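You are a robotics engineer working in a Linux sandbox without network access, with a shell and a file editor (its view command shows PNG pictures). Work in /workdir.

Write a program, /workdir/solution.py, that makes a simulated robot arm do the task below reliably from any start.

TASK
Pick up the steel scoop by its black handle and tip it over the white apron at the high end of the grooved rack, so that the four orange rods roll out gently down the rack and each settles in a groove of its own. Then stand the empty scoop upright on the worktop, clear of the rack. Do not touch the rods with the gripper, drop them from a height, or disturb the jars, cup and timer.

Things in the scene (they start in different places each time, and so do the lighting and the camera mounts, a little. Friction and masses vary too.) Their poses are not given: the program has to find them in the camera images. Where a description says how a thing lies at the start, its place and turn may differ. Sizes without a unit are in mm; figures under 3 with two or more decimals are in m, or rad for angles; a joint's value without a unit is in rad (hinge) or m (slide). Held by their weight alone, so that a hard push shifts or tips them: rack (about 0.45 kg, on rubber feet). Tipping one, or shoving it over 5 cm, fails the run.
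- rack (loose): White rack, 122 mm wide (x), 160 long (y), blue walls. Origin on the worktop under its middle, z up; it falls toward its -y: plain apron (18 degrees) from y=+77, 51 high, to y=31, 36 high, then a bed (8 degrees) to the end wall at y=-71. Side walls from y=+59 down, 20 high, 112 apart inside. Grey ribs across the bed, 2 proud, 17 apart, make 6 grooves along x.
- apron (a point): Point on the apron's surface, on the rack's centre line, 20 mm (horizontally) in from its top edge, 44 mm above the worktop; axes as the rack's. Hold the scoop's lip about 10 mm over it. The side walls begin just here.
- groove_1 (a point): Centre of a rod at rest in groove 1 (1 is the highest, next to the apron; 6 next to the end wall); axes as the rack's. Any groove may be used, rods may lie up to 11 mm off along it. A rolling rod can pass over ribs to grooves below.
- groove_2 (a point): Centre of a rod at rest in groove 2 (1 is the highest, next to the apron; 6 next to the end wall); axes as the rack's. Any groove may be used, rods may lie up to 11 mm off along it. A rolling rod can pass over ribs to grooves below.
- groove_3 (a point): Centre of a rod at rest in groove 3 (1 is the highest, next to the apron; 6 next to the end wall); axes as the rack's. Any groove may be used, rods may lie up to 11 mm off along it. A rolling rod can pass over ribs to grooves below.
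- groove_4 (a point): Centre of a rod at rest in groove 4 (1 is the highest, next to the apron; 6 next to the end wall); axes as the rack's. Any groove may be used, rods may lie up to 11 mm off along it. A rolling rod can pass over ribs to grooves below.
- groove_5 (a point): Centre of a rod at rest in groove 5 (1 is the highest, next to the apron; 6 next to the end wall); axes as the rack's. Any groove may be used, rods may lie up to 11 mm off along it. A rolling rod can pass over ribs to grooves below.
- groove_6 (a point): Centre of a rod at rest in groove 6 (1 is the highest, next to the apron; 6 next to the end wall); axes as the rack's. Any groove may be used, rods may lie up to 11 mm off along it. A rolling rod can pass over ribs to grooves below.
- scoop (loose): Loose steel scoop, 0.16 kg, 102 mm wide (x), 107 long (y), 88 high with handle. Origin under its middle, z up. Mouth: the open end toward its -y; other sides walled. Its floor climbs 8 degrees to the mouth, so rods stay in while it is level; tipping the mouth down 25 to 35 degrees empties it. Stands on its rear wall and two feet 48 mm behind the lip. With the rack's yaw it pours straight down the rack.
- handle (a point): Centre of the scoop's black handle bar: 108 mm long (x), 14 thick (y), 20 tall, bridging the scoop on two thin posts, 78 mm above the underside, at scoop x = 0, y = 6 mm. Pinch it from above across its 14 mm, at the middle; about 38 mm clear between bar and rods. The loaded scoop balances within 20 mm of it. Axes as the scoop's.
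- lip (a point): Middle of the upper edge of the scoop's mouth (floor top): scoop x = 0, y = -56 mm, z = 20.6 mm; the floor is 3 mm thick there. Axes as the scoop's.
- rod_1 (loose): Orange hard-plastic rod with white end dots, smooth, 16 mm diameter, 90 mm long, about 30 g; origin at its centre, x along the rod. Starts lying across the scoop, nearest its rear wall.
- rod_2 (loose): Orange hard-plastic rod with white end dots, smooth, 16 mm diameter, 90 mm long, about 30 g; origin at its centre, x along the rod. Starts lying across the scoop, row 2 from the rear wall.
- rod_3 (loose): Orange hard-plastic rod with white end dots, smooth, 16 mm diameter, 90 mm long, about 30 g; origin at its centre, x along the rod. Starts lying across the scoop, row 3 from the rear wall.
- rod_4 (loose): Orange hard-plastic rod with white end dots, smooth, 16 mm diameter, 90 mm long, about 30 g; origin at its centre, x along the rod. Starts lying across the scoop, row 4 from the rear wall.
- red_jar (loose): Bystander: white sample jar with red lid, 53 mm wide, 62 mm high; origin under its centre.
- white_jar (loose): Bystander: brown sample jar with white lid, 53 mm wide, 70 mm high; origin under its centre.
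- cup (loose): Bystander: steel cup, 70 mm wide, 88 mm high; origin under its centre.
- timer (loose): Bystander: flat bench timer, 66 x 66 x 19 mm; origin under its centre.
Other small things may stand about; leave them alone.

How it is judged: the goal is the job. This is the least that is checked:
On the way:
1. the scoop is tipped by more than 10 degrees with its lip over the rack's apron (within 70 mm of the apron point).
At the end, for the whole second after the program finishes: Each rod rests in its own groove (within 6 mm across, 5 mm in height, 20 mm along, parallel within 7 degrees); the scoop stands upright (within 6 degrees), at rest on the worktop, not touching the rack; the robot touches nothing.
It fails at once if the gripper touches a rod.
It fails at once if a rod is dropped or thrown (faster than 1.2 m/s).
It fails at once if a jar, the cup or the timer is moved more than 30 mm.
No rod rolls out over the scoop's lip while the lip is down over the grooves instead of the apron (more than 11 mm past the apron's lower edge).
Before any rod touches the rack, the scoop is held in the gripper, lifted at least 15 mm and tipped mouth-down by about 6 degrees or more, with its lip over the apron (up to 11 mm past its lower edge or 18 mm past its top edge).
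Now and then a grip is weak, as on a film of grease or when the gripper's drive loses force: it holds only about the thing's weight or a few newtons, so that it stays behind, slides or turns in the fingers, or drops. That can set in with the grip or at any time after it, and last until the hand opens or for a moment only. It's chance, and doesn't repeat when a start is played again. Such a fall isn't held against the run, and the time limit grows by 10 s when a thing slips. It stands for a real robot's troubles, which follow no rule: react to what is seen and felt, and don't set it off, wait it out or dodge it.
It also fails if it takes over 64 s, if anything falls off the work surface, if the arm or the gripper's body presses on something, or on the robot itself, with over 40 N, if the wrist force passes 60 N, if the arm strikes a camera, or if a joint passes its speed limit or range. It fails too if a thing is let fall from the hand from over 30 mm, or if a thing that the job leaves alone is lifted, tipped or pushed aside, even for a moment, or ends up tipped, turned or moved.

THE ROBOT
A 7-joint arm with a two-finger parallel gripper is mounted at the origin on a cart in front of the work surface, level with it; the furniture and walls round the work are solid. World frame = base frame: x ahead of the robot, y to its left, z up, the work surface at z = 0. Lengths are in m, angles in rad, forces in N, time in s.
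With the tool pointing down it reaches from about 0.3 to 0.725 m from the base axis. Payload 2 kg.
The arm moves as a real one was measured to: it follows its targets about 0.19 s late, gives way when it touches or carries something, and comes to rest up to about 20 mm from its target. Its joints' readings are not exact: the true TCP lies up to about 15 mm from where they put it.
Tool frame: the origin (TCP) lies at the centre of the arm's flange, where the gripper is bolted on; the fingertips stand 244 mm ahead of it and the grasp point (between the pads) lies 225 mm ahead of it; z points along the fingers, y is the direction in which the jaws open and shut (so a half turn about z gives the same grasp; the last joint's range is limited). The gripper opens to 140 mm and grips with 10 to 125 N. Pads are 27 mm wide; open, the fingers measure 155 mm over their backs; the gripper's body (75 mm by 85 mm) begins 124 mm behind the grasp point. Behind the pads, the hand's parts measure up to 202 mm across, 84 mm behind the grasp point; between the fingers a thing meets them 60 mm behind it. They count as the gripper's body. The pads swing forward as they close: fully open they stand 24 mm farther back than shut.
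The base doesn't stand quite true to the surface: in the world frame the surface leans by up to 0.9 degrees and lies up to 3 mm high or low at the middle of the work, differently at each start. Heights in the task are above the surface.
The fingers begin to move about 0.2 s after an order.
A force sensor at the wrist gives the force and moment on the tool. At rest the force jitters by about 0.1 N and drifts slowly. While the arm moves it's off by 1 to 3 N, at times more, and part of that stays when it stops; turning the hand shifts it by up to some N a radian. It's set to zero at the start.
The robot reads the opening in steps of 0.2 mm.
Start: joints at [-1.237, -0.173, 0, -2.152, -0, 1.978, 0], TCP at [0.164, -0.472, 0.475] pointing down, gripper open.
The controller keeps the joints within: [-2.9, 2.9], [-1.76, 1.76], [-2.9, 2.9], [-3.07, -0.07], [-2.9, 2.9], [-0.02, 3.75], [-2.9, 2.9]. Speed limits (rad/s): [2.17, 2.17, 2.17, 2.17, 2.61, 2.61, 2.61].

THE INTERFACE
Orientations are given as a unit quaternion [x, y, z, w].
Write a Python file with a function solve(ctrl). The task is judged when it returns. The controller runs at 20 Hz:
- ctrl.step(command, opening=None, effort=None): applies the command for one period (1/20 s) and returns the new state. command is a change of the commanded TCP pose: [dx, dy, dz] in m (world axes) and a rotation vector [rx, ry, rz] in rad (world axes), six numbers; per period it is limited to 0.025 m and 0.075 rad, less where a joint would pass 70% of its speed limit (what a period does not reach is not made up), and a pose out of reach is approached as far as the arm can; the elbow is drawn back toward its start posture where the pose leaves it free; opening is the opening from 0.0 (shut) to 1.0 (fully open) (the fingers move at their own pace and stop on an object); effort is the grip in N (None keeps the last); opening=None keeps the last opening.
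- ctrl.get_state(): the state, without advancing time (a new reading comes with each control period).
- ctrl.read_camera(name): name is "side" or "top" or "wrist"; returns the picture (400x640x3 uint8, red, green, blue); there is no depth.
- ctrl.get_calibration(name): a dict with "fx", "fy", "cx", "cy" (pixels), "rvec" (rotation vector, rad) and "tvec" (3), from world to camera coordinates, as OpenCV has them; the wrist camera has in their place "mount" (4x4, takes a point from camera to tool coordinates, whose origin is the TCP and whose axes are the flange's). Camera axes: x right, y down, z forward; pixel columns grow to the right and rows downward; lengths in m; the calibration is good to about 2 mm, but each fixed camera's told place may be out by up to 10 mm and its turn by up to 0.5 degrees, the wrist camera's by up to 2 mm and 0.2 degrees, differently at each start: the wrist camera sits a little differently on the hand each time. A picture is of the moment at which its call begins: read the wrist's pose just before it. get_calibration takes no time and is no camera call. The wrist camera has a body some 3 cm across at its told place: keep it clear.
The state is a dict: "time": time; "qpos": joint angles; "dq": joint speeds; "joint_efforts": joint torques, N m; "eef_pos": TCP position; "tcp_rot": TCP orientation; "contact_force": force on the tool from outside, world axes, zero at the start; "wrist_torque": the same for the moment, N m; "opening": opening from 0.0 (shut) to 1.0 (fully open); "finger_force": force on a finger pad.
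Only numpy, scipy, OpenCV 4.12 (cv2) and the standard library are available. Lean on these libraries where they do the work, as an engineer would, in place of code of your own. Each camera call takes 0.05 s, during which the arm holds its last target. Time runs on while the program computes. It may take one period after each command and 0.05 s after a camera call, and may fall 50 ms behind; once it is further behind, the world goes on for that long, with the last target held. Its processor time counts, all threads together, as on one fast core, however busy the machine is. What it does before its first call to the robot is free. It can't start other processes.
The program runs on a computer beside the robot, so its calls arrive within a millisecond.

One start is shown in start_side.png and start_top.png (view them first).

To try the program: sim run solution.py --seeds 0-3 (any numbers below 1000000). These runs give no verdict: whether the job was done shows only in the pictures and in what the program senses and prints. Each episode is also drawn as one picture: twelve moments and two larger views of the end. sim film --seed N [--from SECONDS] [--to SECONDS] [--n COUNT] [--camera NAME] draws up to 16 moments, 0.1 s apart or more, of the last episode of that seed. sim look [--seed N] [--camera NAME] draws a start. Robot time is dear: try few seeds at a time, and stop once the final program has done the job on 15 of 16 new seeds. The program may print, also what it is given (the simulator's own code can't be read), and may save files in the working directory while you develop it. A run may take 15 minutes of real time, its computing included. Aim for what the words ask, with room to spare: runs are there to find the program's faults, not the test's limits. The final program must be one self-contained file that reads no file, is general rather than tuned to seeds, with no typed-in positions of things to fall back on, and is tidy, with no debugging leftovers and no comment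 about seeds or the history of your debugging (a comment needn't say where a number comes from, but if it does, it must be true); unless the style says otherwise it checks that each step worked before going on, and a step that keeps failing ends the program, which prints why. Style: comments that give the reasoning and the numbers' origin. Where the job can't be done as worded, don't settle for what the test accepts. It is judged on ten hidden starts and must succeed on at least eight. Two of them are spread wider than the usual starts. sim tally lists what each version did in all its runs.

View /workdir/start_side.png

View /workdir/start_top.png

```bash
cd /workdir; ls -la; sim --help; sim run --help; sim look --help; sim film --help; nproc; python3 -c "import cv2,scipy,numpy;print(cv2.__version__,scipy.__version__,numpy.__version__)"
```

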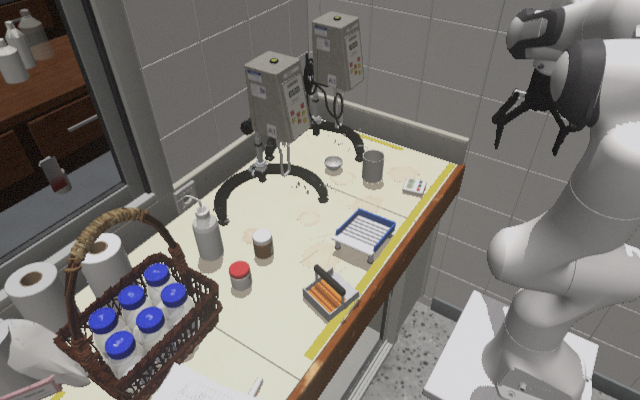

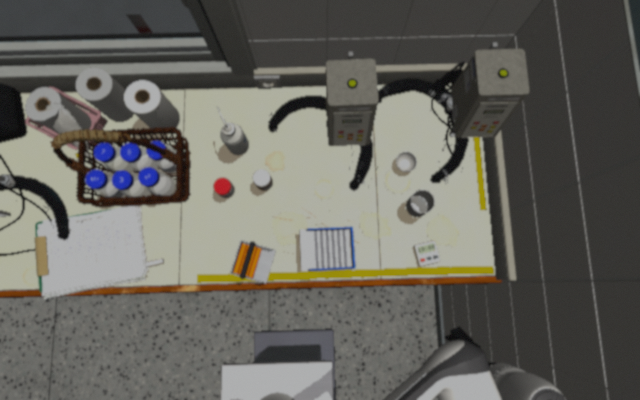

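```text
total 748
drwxr-xr-x  3 agent agent   4096 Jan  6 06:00 .
drwxr-xr-x 23 root  root    4096 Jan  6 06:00 ..
drwxr-xr-x  2 agent agent   4096 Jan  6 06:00 pics
-rw-r--r--  1 agent agent 421075 Jan  1  1970 start_side.png
-rw-r--r--  1 agent agent 329237 Jan  1  1970 start_top.png
usage: sim [-h] {run,look,film,tally} ...

positional arguments:
  {run,look,film,tally}

options:
  -h, --help            show this help message and exit
usage: sim run [-h] [--seeds SEEDS] [--film] program

positional arguments:
  program

options:
  -h, --help     show this help message and exit
  --seeds SEEDS
  --film
usage: sim look [-h] [--seed SEED] [--camera CAMERA]

options:
  -h, --help       show this help message and exit
  --seed SEED
  --camera CAMERA
usage: sim film [-h] [--seed SEED] [--from START] [--to STOP] [--n N]
                [--camera CAMERA]

options:
  -h, --help       show this help message and exit
  --seed SEED
  --from START
  --to STOP
  --n N
  --camera CAMERA
4
4.12.0 1.16.1 2.3.5
```

```bash
cd /workdir; for s in 1 2 3 4 5 6; do sim look --seed $s --camera top; done; sim look --seed 1 --camera wrist; sim look --seed 1; ls pics; sim tally
```

```text
picture: /workdir/pics/look_1.png
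picture: /workdir/pics/look_2.png
picture: /workdir/pics/look_3.png
picture: /workdir/pics/look_4.png
picture: /workdir/pics/look_5.png
picture: /workdir/pics/look_6.png
picture: /workdir/pics/look_7.png
picture: /workdir/pics/look_8.png
look_1.png
look_2.png
look_3.png
look_4.png
look_5.png
look_6.png
look_7.png
look_8.png
no runs yet
```

```bash
cd /workdir; python3 -c "
import cv2,numpy as np
I=[cv2.imread(f'pics/look_{i}.png') for i in range(1,9)]
print([i.shape for i in I])
I=[cv2.resize(i,(640,400)) for i in I]
cv2.imwrite('m.png',np.vstack([np.hstack(I[k:k+2]) for k in range(0,8,2)]))"
```

View /workdir/m.png

```text
[(400, 640, 3), (400, 640, 3), (400, 640, 3), (400, 640, 3), (400, 640, 3), (400, 640, 3), (400, 640, 3), (400, 640, 3)]
```

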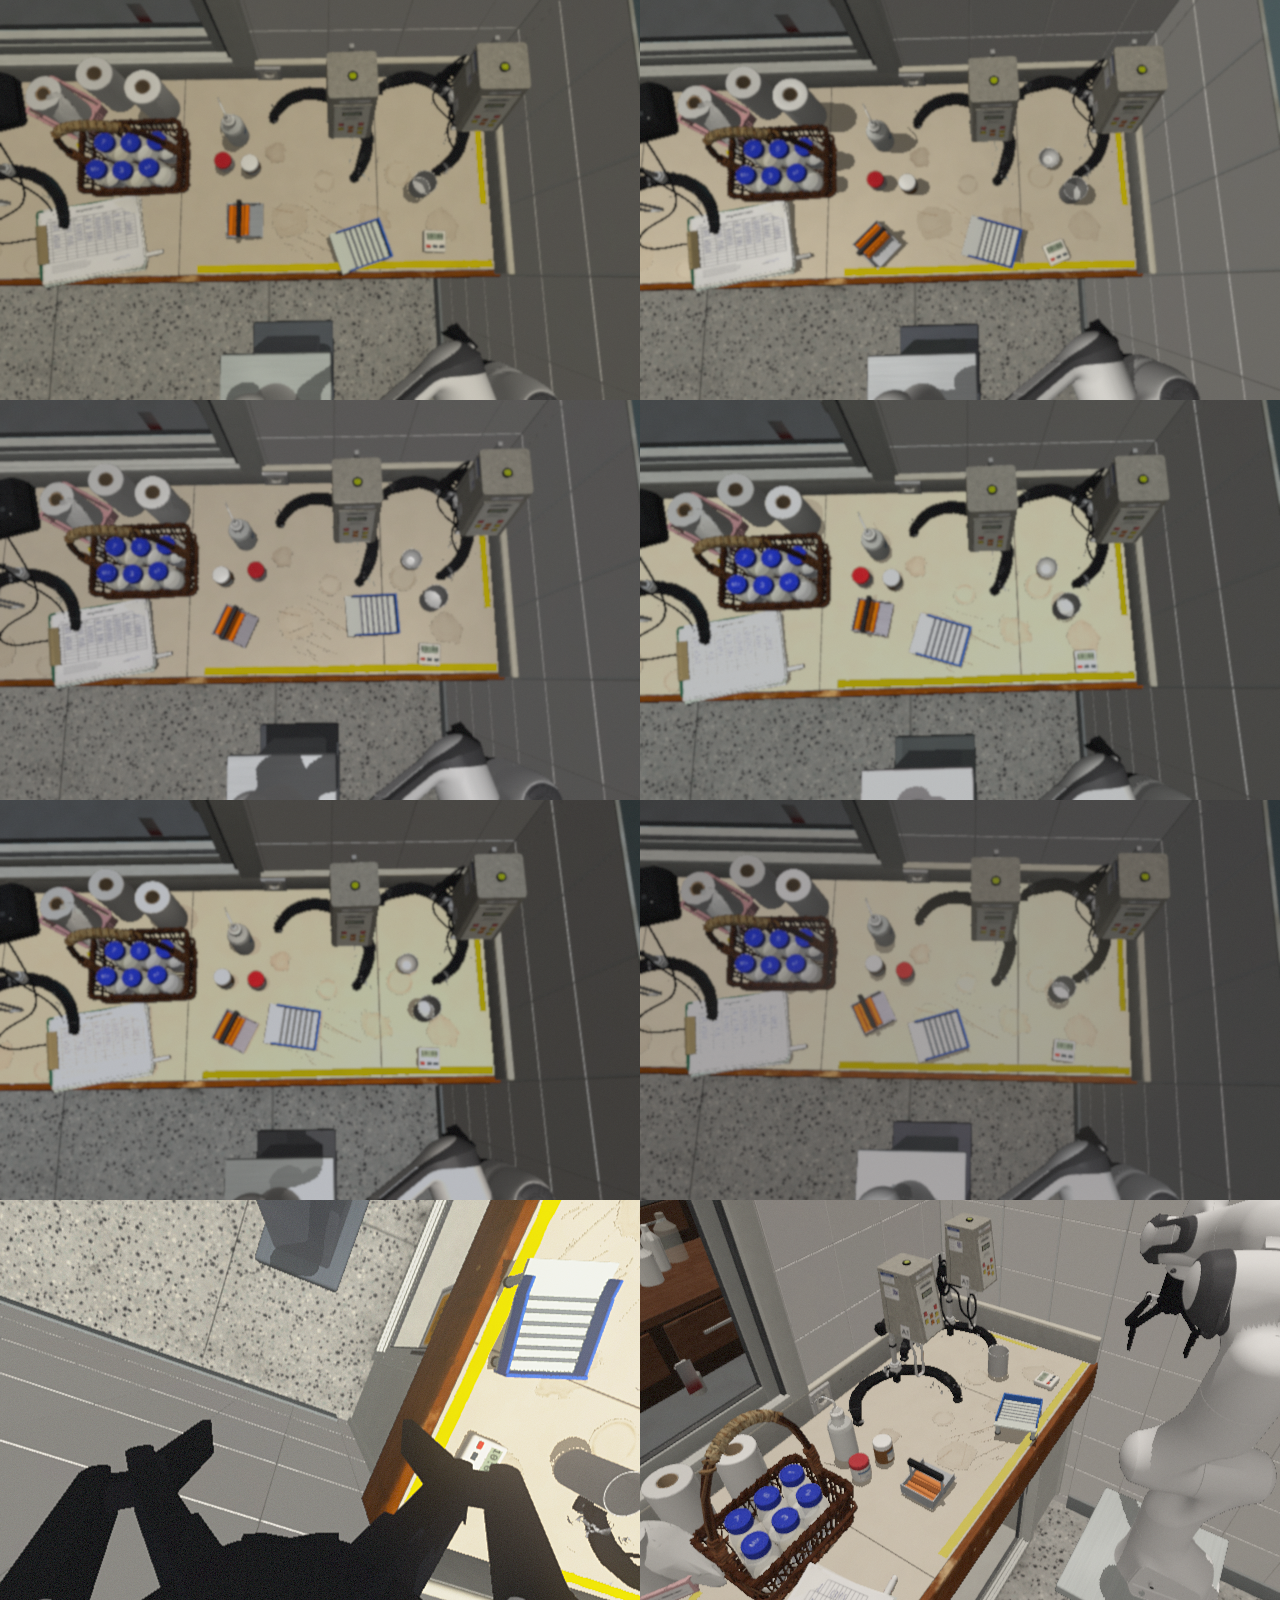

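```bash
cd /workdir; mkdir -p dev data; cat > dev/p0.py <<'E'
import numpy as np, cv2, pickle
def solve(ctrl):
    np.set_printoptions(precision=4,suppress=True)
    print(ctrl.get_state())
    for n in ['side','top','wrist']:
        c=ctrl.get_calibration(n); print(n,c)
        if 'rvec' in c:
            R=cv2.Rodrigues(np.array(c['rvec'],float))[0]; print(-R.T@np.array(c['tvec']),R)
    import os; print(os.getcwd(), [a for a in dir(ctrl) if not a.startswith('_')])
    pickle.dump({n:(ctrl.read_camera(n),ctrl.get_calibration(n)) for n in ['side','top','wrist']},open('data/p0.pkl','wb'))
E
sim run dev/p0.py --seeds 1; ls data
```

```text
seed 1: ran (1.45 s)
  peaks (forces smoothed over 0.04 s; joint_speed as a share of its limit): {'wrist_N': 0.07, 'joint_speed': 0.0}
  printed:
    {'time': 0.0, 'qpos': array([-1.237 , -0.1706,  0.    , -2.1526,  0.    ,  1.9784, -0.    ]), 'dq': array([-0.0031, -0.0007,  0.0041,  0.0031,  0.0022,  0.0023,  0.0017]), 'joint_efforts': array([  0.298 , -26.128 ,   0.1951,  24.2378,   0.6806,   2.6464,
            -0.0286]), 'eef_pos': array([ 0.1639, -0.4726,  0.4733]), 'tcp_rot': array([ 0.8147, -0.5798, -0.0015, -0.001 ]), 'contact_force': array([0., 0., 0.]), 'wrist_torque': array([ 0.0023, -0.0052,  0.0015]), 'finger_force': 0.0, 'opening': 0.9999428571428571}
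    side {'fx': 460.56882203415057, 'fy': 460.56882203415057, 'cx': 324.36216683767736, 'cy': 204.90719388309174, 'rvec': array([ 0.7489, -2.5705,  1.1623]), 'tvec': array([0.4061, 0.359 , 1.0434])}
    [0.0583 0.6807 0.9569] [[-0.8452 -0.5343  0.0072]
     [-0.3583  0.5568 -0.7494]
     [ 0.3964 -0.636  -0.6621]]
    top {'fx': 450.8324031411655, 'fy': 450.8324031411655, 'cx': 328.5903494969174, 'cy': 199.79362698945252, 'rvec': array([ 2.1258, -2.1661,  0.1631]), 'tvec': array([-0.1403,  0.5888,  1.2909])}
    [ 0.389  -0.1448  1.3639] [[-0.0189 -0.9998  0.0021]
     [-0.9889  0.0184 -0.1477]
     [ 0.1476 -0.0049 -0.989 ]]
    wrist {'fx': 283.27452127352007, 'fy': 283.27452127352007, 'cx': 319.6007803679422, 'cy': 198.96113687148403, 'mount': array([[ 0.0001,  0.9768,  0.2142, -0.069 ],
           [-1.    ,  0.0001,  0.    , -0.0078],
           [ 0.    , -0.2142,  0.9768,  0.0213],
           [ 0.    ,  0.    ,  0.    ,  1.    ]])}
    /workdir ['Unreachable', 'get_calibration', 'get_state', 'read_camera', 'step']
1 run
p0.pkl
```

```bash
cd /workdir; cat > dev/p1.py <<'E'
import numpy as np, cv2, pickle, time
from scipy.spatial.transform import Rotation as Rot
def back(c,uv,z):
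    R=cv2.Rodrigues(np.array(c['rvec'],float))[0]; o=-R.T@np.array(c['tvec'])
    d=np.c_[(uv[:,0]-c['cx'])/c['fx'],(uv[:,1]-c['cy'])/c['fy'],np.ones(len(uv))]@R
    return o+d*((z-o[2])/d[:,2])[:,None]
def solve(ctrl):
    np.set_printoptions(precision=4,suppress=True)
    D={n:(ctrl.read_camera(n),ctrl.get_calibration(n)) for n in ['side','top','wrist']}
    im,c=D['top']; h=cv2.cvtColor(im,cv2.COLOR_RGB2HSV)
    def pts(lo,hi,z):
        v,u=np.nonzero(cv2.inRange(h,lo,hi)); P=back(c,np.c_[u,v],z)
        return P[(P[:,0]>.38)&(P[:,0]<.62)&(P[:,1]<.26)&(P[:,1]>-.38)]
    S=np.median(pts((8,170,130),(18,255,255),.03),0); K=pts((100,90,40),(125,255,255),.04).mean(0)
    print(S,K)
    s=ctrl.get_state(); p=s['eef_pos'].copy(); R=Rot.from_quat(s['tcp_rot']); log=[]; shots=[]
    def go(p1,yaw,T,op=None,wait=20):
        nonlocal p,R
        R1=Rot.from_euler('z',yaw)*Rot.from_euler('x',np.pi); dp=np.array(p1)-p; dr=(R1*R.inv()).as_rotvec()
        n=int(T*20); u=np.linspace(0,1,n+1); w=np.diff(u**3*(10-15*u+6*u*u))
        for k in list(w)+[0]*wait:
            s=ctrl.step(np.r_[dp*k,dr*k],op); p=p+dp*k; R=Rot.from_rotvec(dr*k)*R; log.append((s,p.copy(),R.as_quat()))
        print(s['time'],s['eef_pos']-p,np.degrees((Rot.from_quat(s['tcp_rot'])*R.inv()).as_rotvec()),s['contact_force'],s['opening'])
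        s=ctrl.get_state(); shots.append((s,ctrl.read_camera('wrist')))
    go([K[0],K[1],.42],0,2.5)
    go([K[0],K[1],.34],0,1)
    go([K[0]+.06,K[1]+.08,.34],0,1)
    go([K[0],K[1]+.1,.34],1.2,1.5)
    go([S[0],S[1],.44],0,2,.4)
    go([S[0],S[1],.36],0,1)
    go([S[0]+.06,S[1],.36],0,1)
    go([S[0],S[1],.38],-1.3,1.5)
    go([S[0],S[1],.38],1.3,3)
    pickle.dump((D,shots,log),open('data/p1_%d.pkl'%int(abs(S[0])*1e4),'wb'))
E
sim run dev/p1.py --seeds 2-3; ls data
```

```text
seed 2: ran (25.4 s)
  peaks (forces smoothed over 0.04 s; joint_speed as a share of its limit): {'wrist_N': 1.19, 'joint_speed': 0.65}
  printed:
    [0.5004 0.1468 0.03  ] [ 0.4699 -0.2813  0.04  ]
    3.65 [-0.005   0.0044 -0.0025] [ 0.9553 -0.0035 -1.3016] [ 0.122   0.317  -0.0171] 0.9999428571428571
    5.7 [ 0.0008  0.0003 -0.0021] [ 1.1347  0.2864 -0.9877] [0.0576 0.5854 0.397 ] 0.9999428571428571
    7.75 [-0.0064  0.0013 -0.0017] [ 0.9905 -0.2044  0.8108] [-0.53    0.838  -0.0825] 0.9999428571428571
    10.3 [ 0.0053 -0.0012 -0.0052] [ 0.7489  1.2906 -1.0564] [-0.7871  0.5723 -0.0137] 0.9999428571428571
    13.35 [-0.0044 -0.0022 -0.0039] [ 0.807  -0.9737  1.0554] [-0.2706  0.2209 -0.1224] 0.40062857142857144
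    15.4 [ 0.0009 -0.001  -0.0016] [0.8167 0.9931 0.9037] [-0.0521  0.7888  0.0943] 0.40062857142857144
    17.45 [-0.0045 -0.0012 -0.0037] [ 1.0488 -0.8246 -0.0316] [-0.277   0.4475 -0.1945] 0.40062857142857144
    20.0 [ 0.0072  0.001  -0.0062] [ 0.3356 -0.1394  2.5327] [ 0.2908  0.1127 -0.2257] 0.40062857142857144
    24.05 [ 0.0067  0.0027 -0.0062] [ 0.3351 -0.1292 -2.5583] [-0.9878  0.643   0.4348] 0.40062857142857144
seed 3: ran (25.51 s, 0.11 s of it while the program computed)
  peaks (forces smoothed over 0.04 s; joint_speed as a share of its limit): {'wrist_N': 1.14, 'joint_speed': 0.67}
  printed:
    [0.538  0.1456 0.03  ] [ 0.5559 -0.3374  0.04  ]
    3.65 [-0.0032  0.0026 -0.0046] [-0.5428 -0.699  -1.0035] [-0.7358 -0.2813 -0.3882] 0.9999428571428571
    5.7 [ 0.0011 -0.0001 -0.0037] [ 0.0571  0.8583 -0.8467] [-0.7314  0.2532 -0.4429] 0.9999428571428571
    7.75 [-0.006   0.0009 -0.0024] [-0.1765 -0.0137  1.1132] [-0.6732 -0.1853 -0.4295] 0.9999428571428571
    10.3 [ 0.0057 -0.002  -0.0064] [ 0.9123  1.0434 -1.0572] [-0.939  -0.8592 -0.2193] 0.9999428571428571
    13.35 [-0.0017 -0.0021 -0.0057] [-0.106  -1.0265  1.329 ] [-0.8352 -0.0981 -0.3519] 0.40062857142857144
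    15.4 [ 0.0013 -0.0012 -0.0022] [-0.0422  0.7541  1.1846] [-1.2029  0.0247 -0.4245] 0.40062857142857144
    17.45 [-0.0045 -0.0012 -0.0036] [ 0.3979 -0.9792 -0.1575] [-0.9042  0.1362 -0.4191] 0.40062857142857144
    20.0 [ 0.0074  0.001  -0.0064] [-0.6549 -0.3816  2.8346] [-0.1836 -0.0964  0.1822] 0.40062857142857144
    24.05 [ 0.0067  0.0035 -0.0064] [-0.2803 -0.3026 -2.3169] [-0.4142 -0.4983 -0.3268] 0.40062857142857144
seed 2 drawn, picture: /workdir/pics/film_3_2.png
seed 3 drawn, picture: /workdir/pics/film_3_3.png
2 run
p0.pkl
p1_5003.pkl
p1_5380.pkl
```

```bash
cd /workdir; python3 -c "
import cv2,numpy as np,pickle
for f in ['5003','5380']:
    D,shots,log=pickle.load(open(f'data/p1_{f}.pkl','rb'))
    I=[s[1][:,:,::-1] for s in shots]
    cv2.imwrite(f'm{f}.png',np.vstack([np.hstack(I[k:k+3]) for k in range(0,9,3)]))"
```

View /workdir/m5003.png

View /workdir/m5380.png

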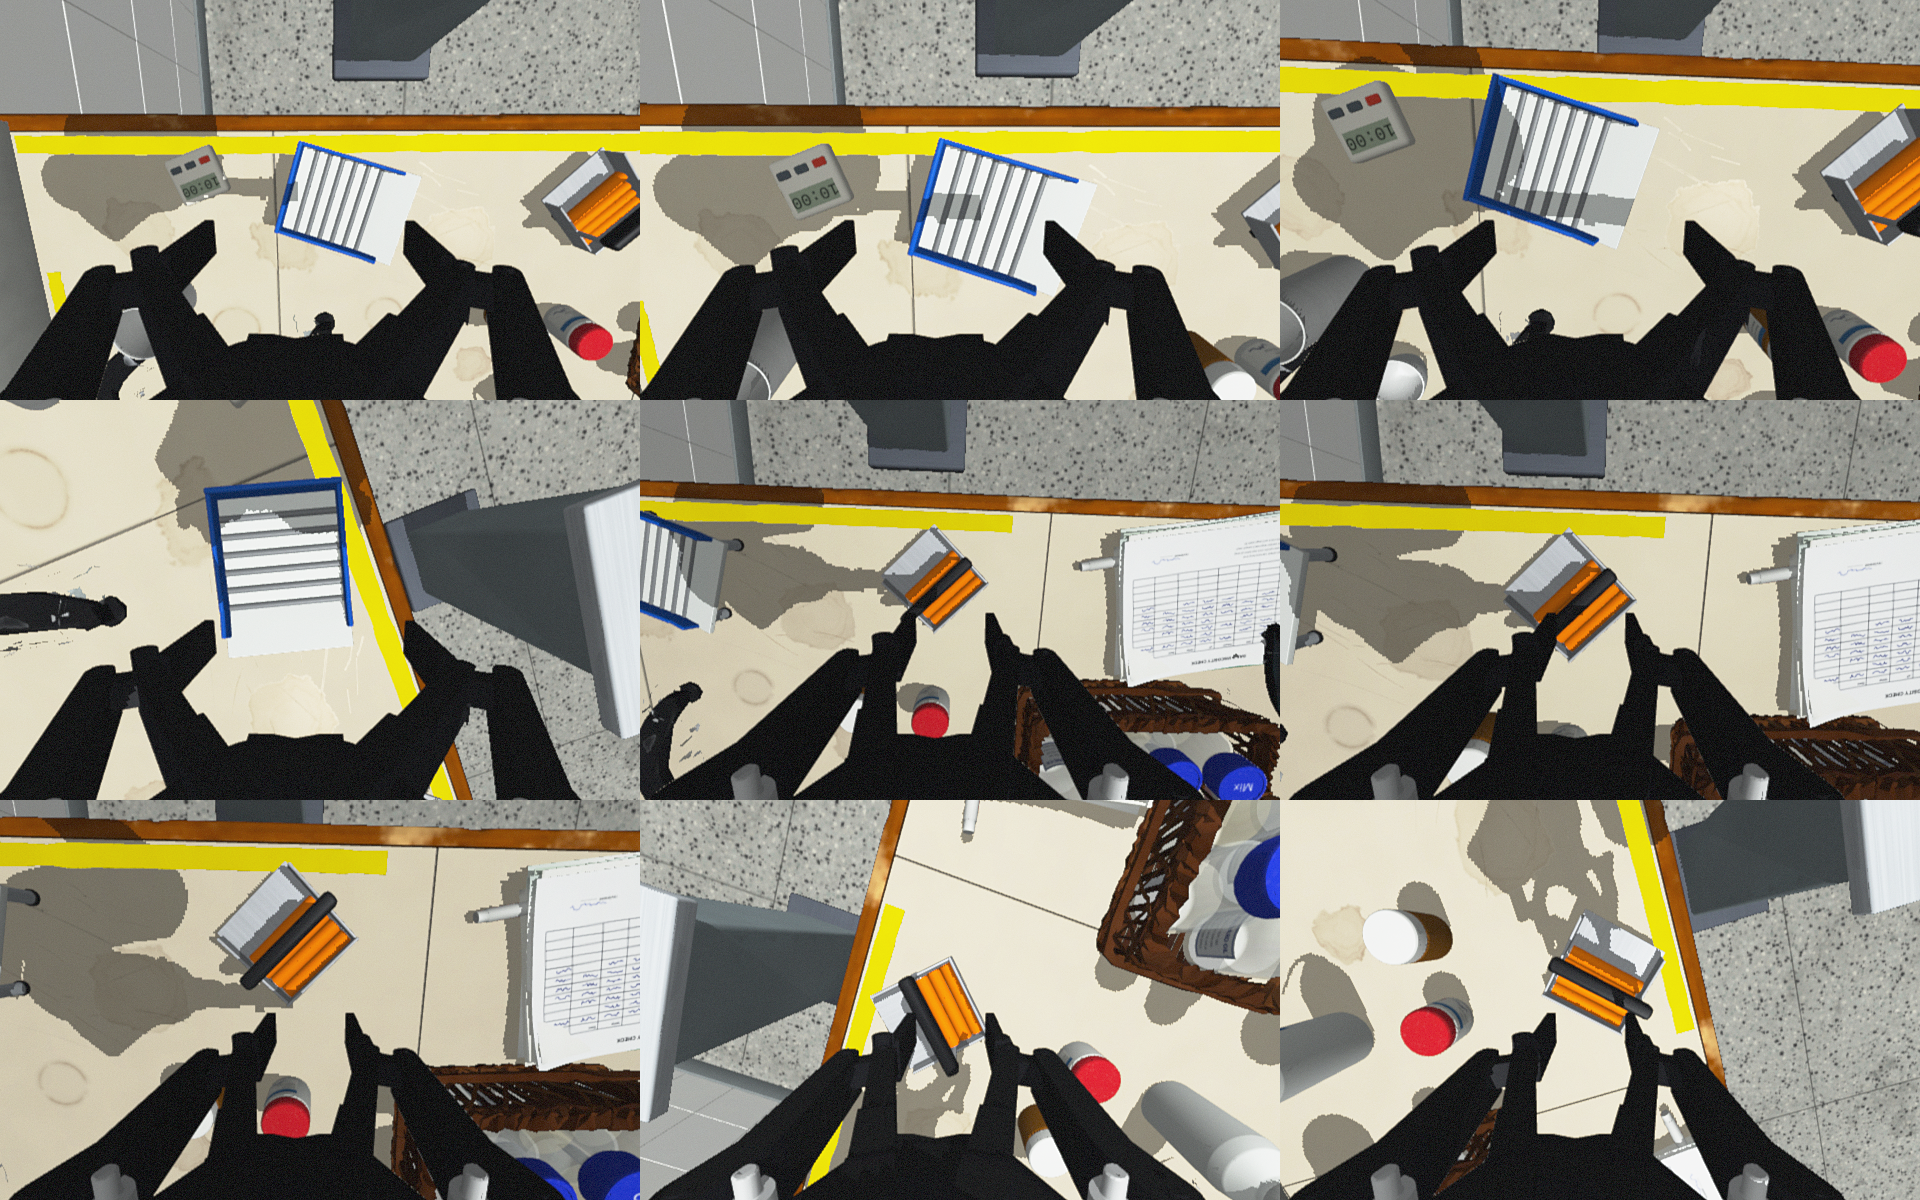

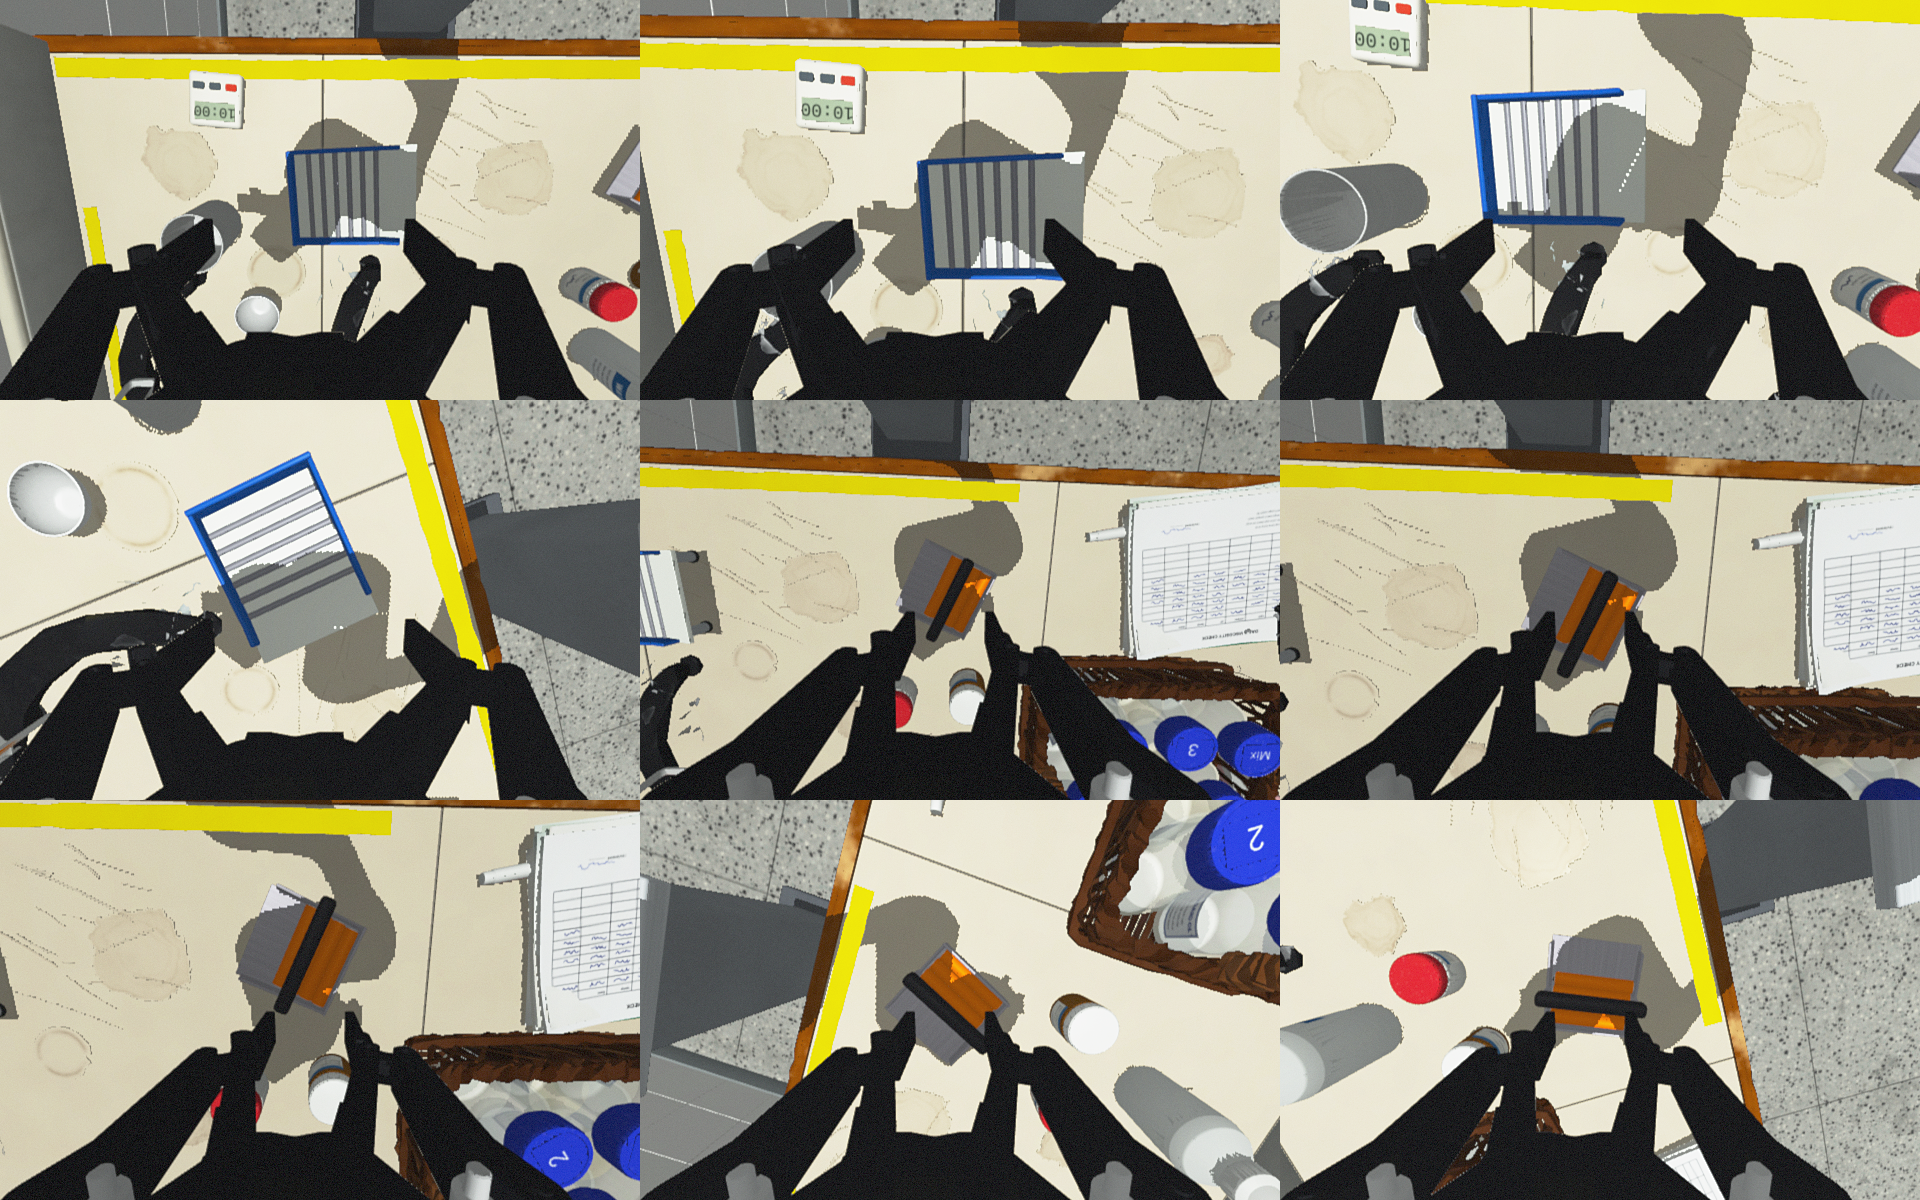

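```bash
cd /workdir; python3 -c "
import cv2,numpy as np,pickle
def crop(f,k,x,y,w=200,h=200):
    D,shots,log=pickle.load(open(f'data/p1_{f}.pkl','rb'))
    return cv2.resize(shots[k][1][y:y+h,x:x+w,::-1],None,fx=3.2,fy=3.2,interpolation=cv2.INTER_CUBIC)
cv2.imwrite('m.png',np.vstack([np.hstack([crop(5003,2,180,60),crop(5003,3,180,65),crop(5003,4,0,80)]),np.hstack([crop(5003,6,190,40),crop(5003,2,440,80),crop(5380,6,200,60)])]))
D,shots,log=pickle.load(open(f'data/p1_5003.pkl','rb'))
import numpy as np
np.set_printoptions(precision=4,suppress=True,linewidth=150)
for s,p,q in log[40:112:2]: print(round(s['time'],2),p,s['eef_pos']-p,s['contact_force'])
"
```

View /workdir/m.png

```text
2.2 [ 0.4565 -0.2896  0.4223] [-0.027  -0.0054  0.0015] [-0.0681  1.2109 -0.3874]
2.3 [ 0.4632 -0.2855  0.4212] [-0.0219 -0.0027  0.0005] [0.6868 0.7488 0.1101]
2.4 [ 0.4673 -0.2829  0.4205] [-0.0169 -0.0003 -0.0005] [0.0558 0.8929 0.2894]
2.5 [ 0.4693 -0.2816  0.4201] [-0.0123  0.0018 -0.0015] [ 0.1399  0.6365 -0.4633]
2.6 [ 0.4699 -0.2813  0.42  ] [-0.0085  0.0036 -0.0023] [0.1982 0.5608 0.2166]
2.7 [ 0.4699 -0.2813  0.42  ] [-0.0059  0.0049 -0.0027] [-0.0015  0.3078  0.4617]
2.8 [ 0.4699 -0.2813  0.42  ] [-0.0049  0.0052 -0.0028] [0.099  0.7597 0.1806]
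2.9 [ 0.4699 -0.2813  0.42  ] [-0.0048  0.0049 -0.0026] [-0.1794  0.6004 -0.0077]
3.0 [ 0.4699 -0.2813  0.42  ] [-0.005   0.0045 -0.0025] [0.0909 0.473  0.1317]
3.1 [ 0.4699 -0.2813  0.42  ] [-0.0051  0.0043 -0.0025] [-0.0668  0.4679 -0.2056]
3.2 [ 0.4699 -0.2813  0.42  ] [-0.0051  0.0042 -0.0025] [ 0.0041  0.4601 -0.0039]
3.3 [ 0.4699 -0.2813  0.42  ] [-0.0051  0.0043 -0.0025] [ 0.1679  0.398  -0.0011]
3.4 [ 0.4699 -0.2813  0.42  ] [-0.0051  0.0044 -0.0025] [ 0.0681  0.3658 -0.0208]
3.5 [ 0.4699 -0.2813  0.42  ] [-0.005   0.0044 -0.0025] [0.1823 0.3869 0.1019]
3.6 [ 0.4699 -0.2813  0.42  ] [-0.005   0.0044 -0.0024] [0.1215 0.4219 0.1687]
3.75 [ 0.4699 -0.2813  0.4199] [-0.0051  0.0044 -0.0024] [0.0496 0.4038 0.2543]
3.85 [ 0.4699 -0.2813  0.4179] [-0.0051  0.0044 -0.0003] [0.1366 0.4736 0.1973]
3.95 [ 0.4699 -0.2813  0.4117] [-0.005   0.0044  0.0056] [0.1277 0.5209 0.5098]
4.05 [ 0.4699 -0.2813  0.4012] [-0.0045  0.004   0.0148] [0.4201 0.1616 0.5885]
4.15 [ 0.4699 -0.2813  0.3875] [-0.003   0.0031  0.0243] [-0.5271  0.4818  1.2158]
4.25 [ 0.4699 -0.2813  0.3725] [-0.0015  0.0021  0.0302] [0.3838 0.6452 1.148 ]
4.35 [ 0.4699 -0.2813  0.3588] [-0.0006  0.0013  0.0302] [-0.1267  0.6458  0.4093]
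4.45 [ 0.4699 -0.2813  0.3483] [-0.0003  0.0008  0.0248] [0.1009 1.2376 0.0851]
4.55 [ 0.4699 -0.2813  0.3421] [-0.0002  0.0006  0.016 ] [-0.0384  0.7119 -0.3884]
4.65 [ 0.4699 -0.2813  0.3401] [-0.      0.0005  0.0065] [ 0.0751  0.037  -0.5059]
4.75 [ 0.4699 -0.2813  0.34  ] [ 0.0002  0.0003 -0.0001] [ 0.1177  0.6984 -0.8114]
4.85 [ 0.4699 -0.2813  0.34  ] [ 0.0005  0.0002 -0.0021] [ 0.4038  0.633  -0.5493]
4.95 [ 0.4699 -0.2813  0.34  ] [ 0.0006  0.0002 -0.0021] [-0.0049  0.7173  0.0244]
5.05 [ 0.4699 -0.2813  0.34  ] [ 0.0007  0.0003 -0.002 ] [0.0229 0.6323 0.1863]
5.15 [ 0.4699 -0.2813  0.34  ] [ 0.0008  0.0003 -0.002 ] [0.0835 0.5141 0.0536]
5.25 [ 0.4699 -0.2813  0.34  ] [ 0.0008  0.0003 -0.0021] [0.1051 0.6251 0.1958]
5.35 [ 0.4699 -0.2813  0.34  ] [ 0.0008  0.0003 -0.0021] [-0.0046  0.6795  0.2576]
5.45 [ 0.4699 -0.2813  0.34  ] [ 0.0008  0.0003 -0.0021] [0.1749 0.5117 0.1286]
5.55 [ 0.4699 -0.2813  0.34  ] [ 0.0008  0.0003 -0.0021] [-0.0015  0.4542  0.1142]
5.65 [ 0.4699 -0.2813  0.34  ] [ 0.0008  0.0003 -0.0021] [-0.026   0.7516  0.0604]
5.8 [ 0.47   -0.2812  0.34  ] [ 0.0007  0.0002 -0.0021] [0.0292 0.4924 0.363 ]
```

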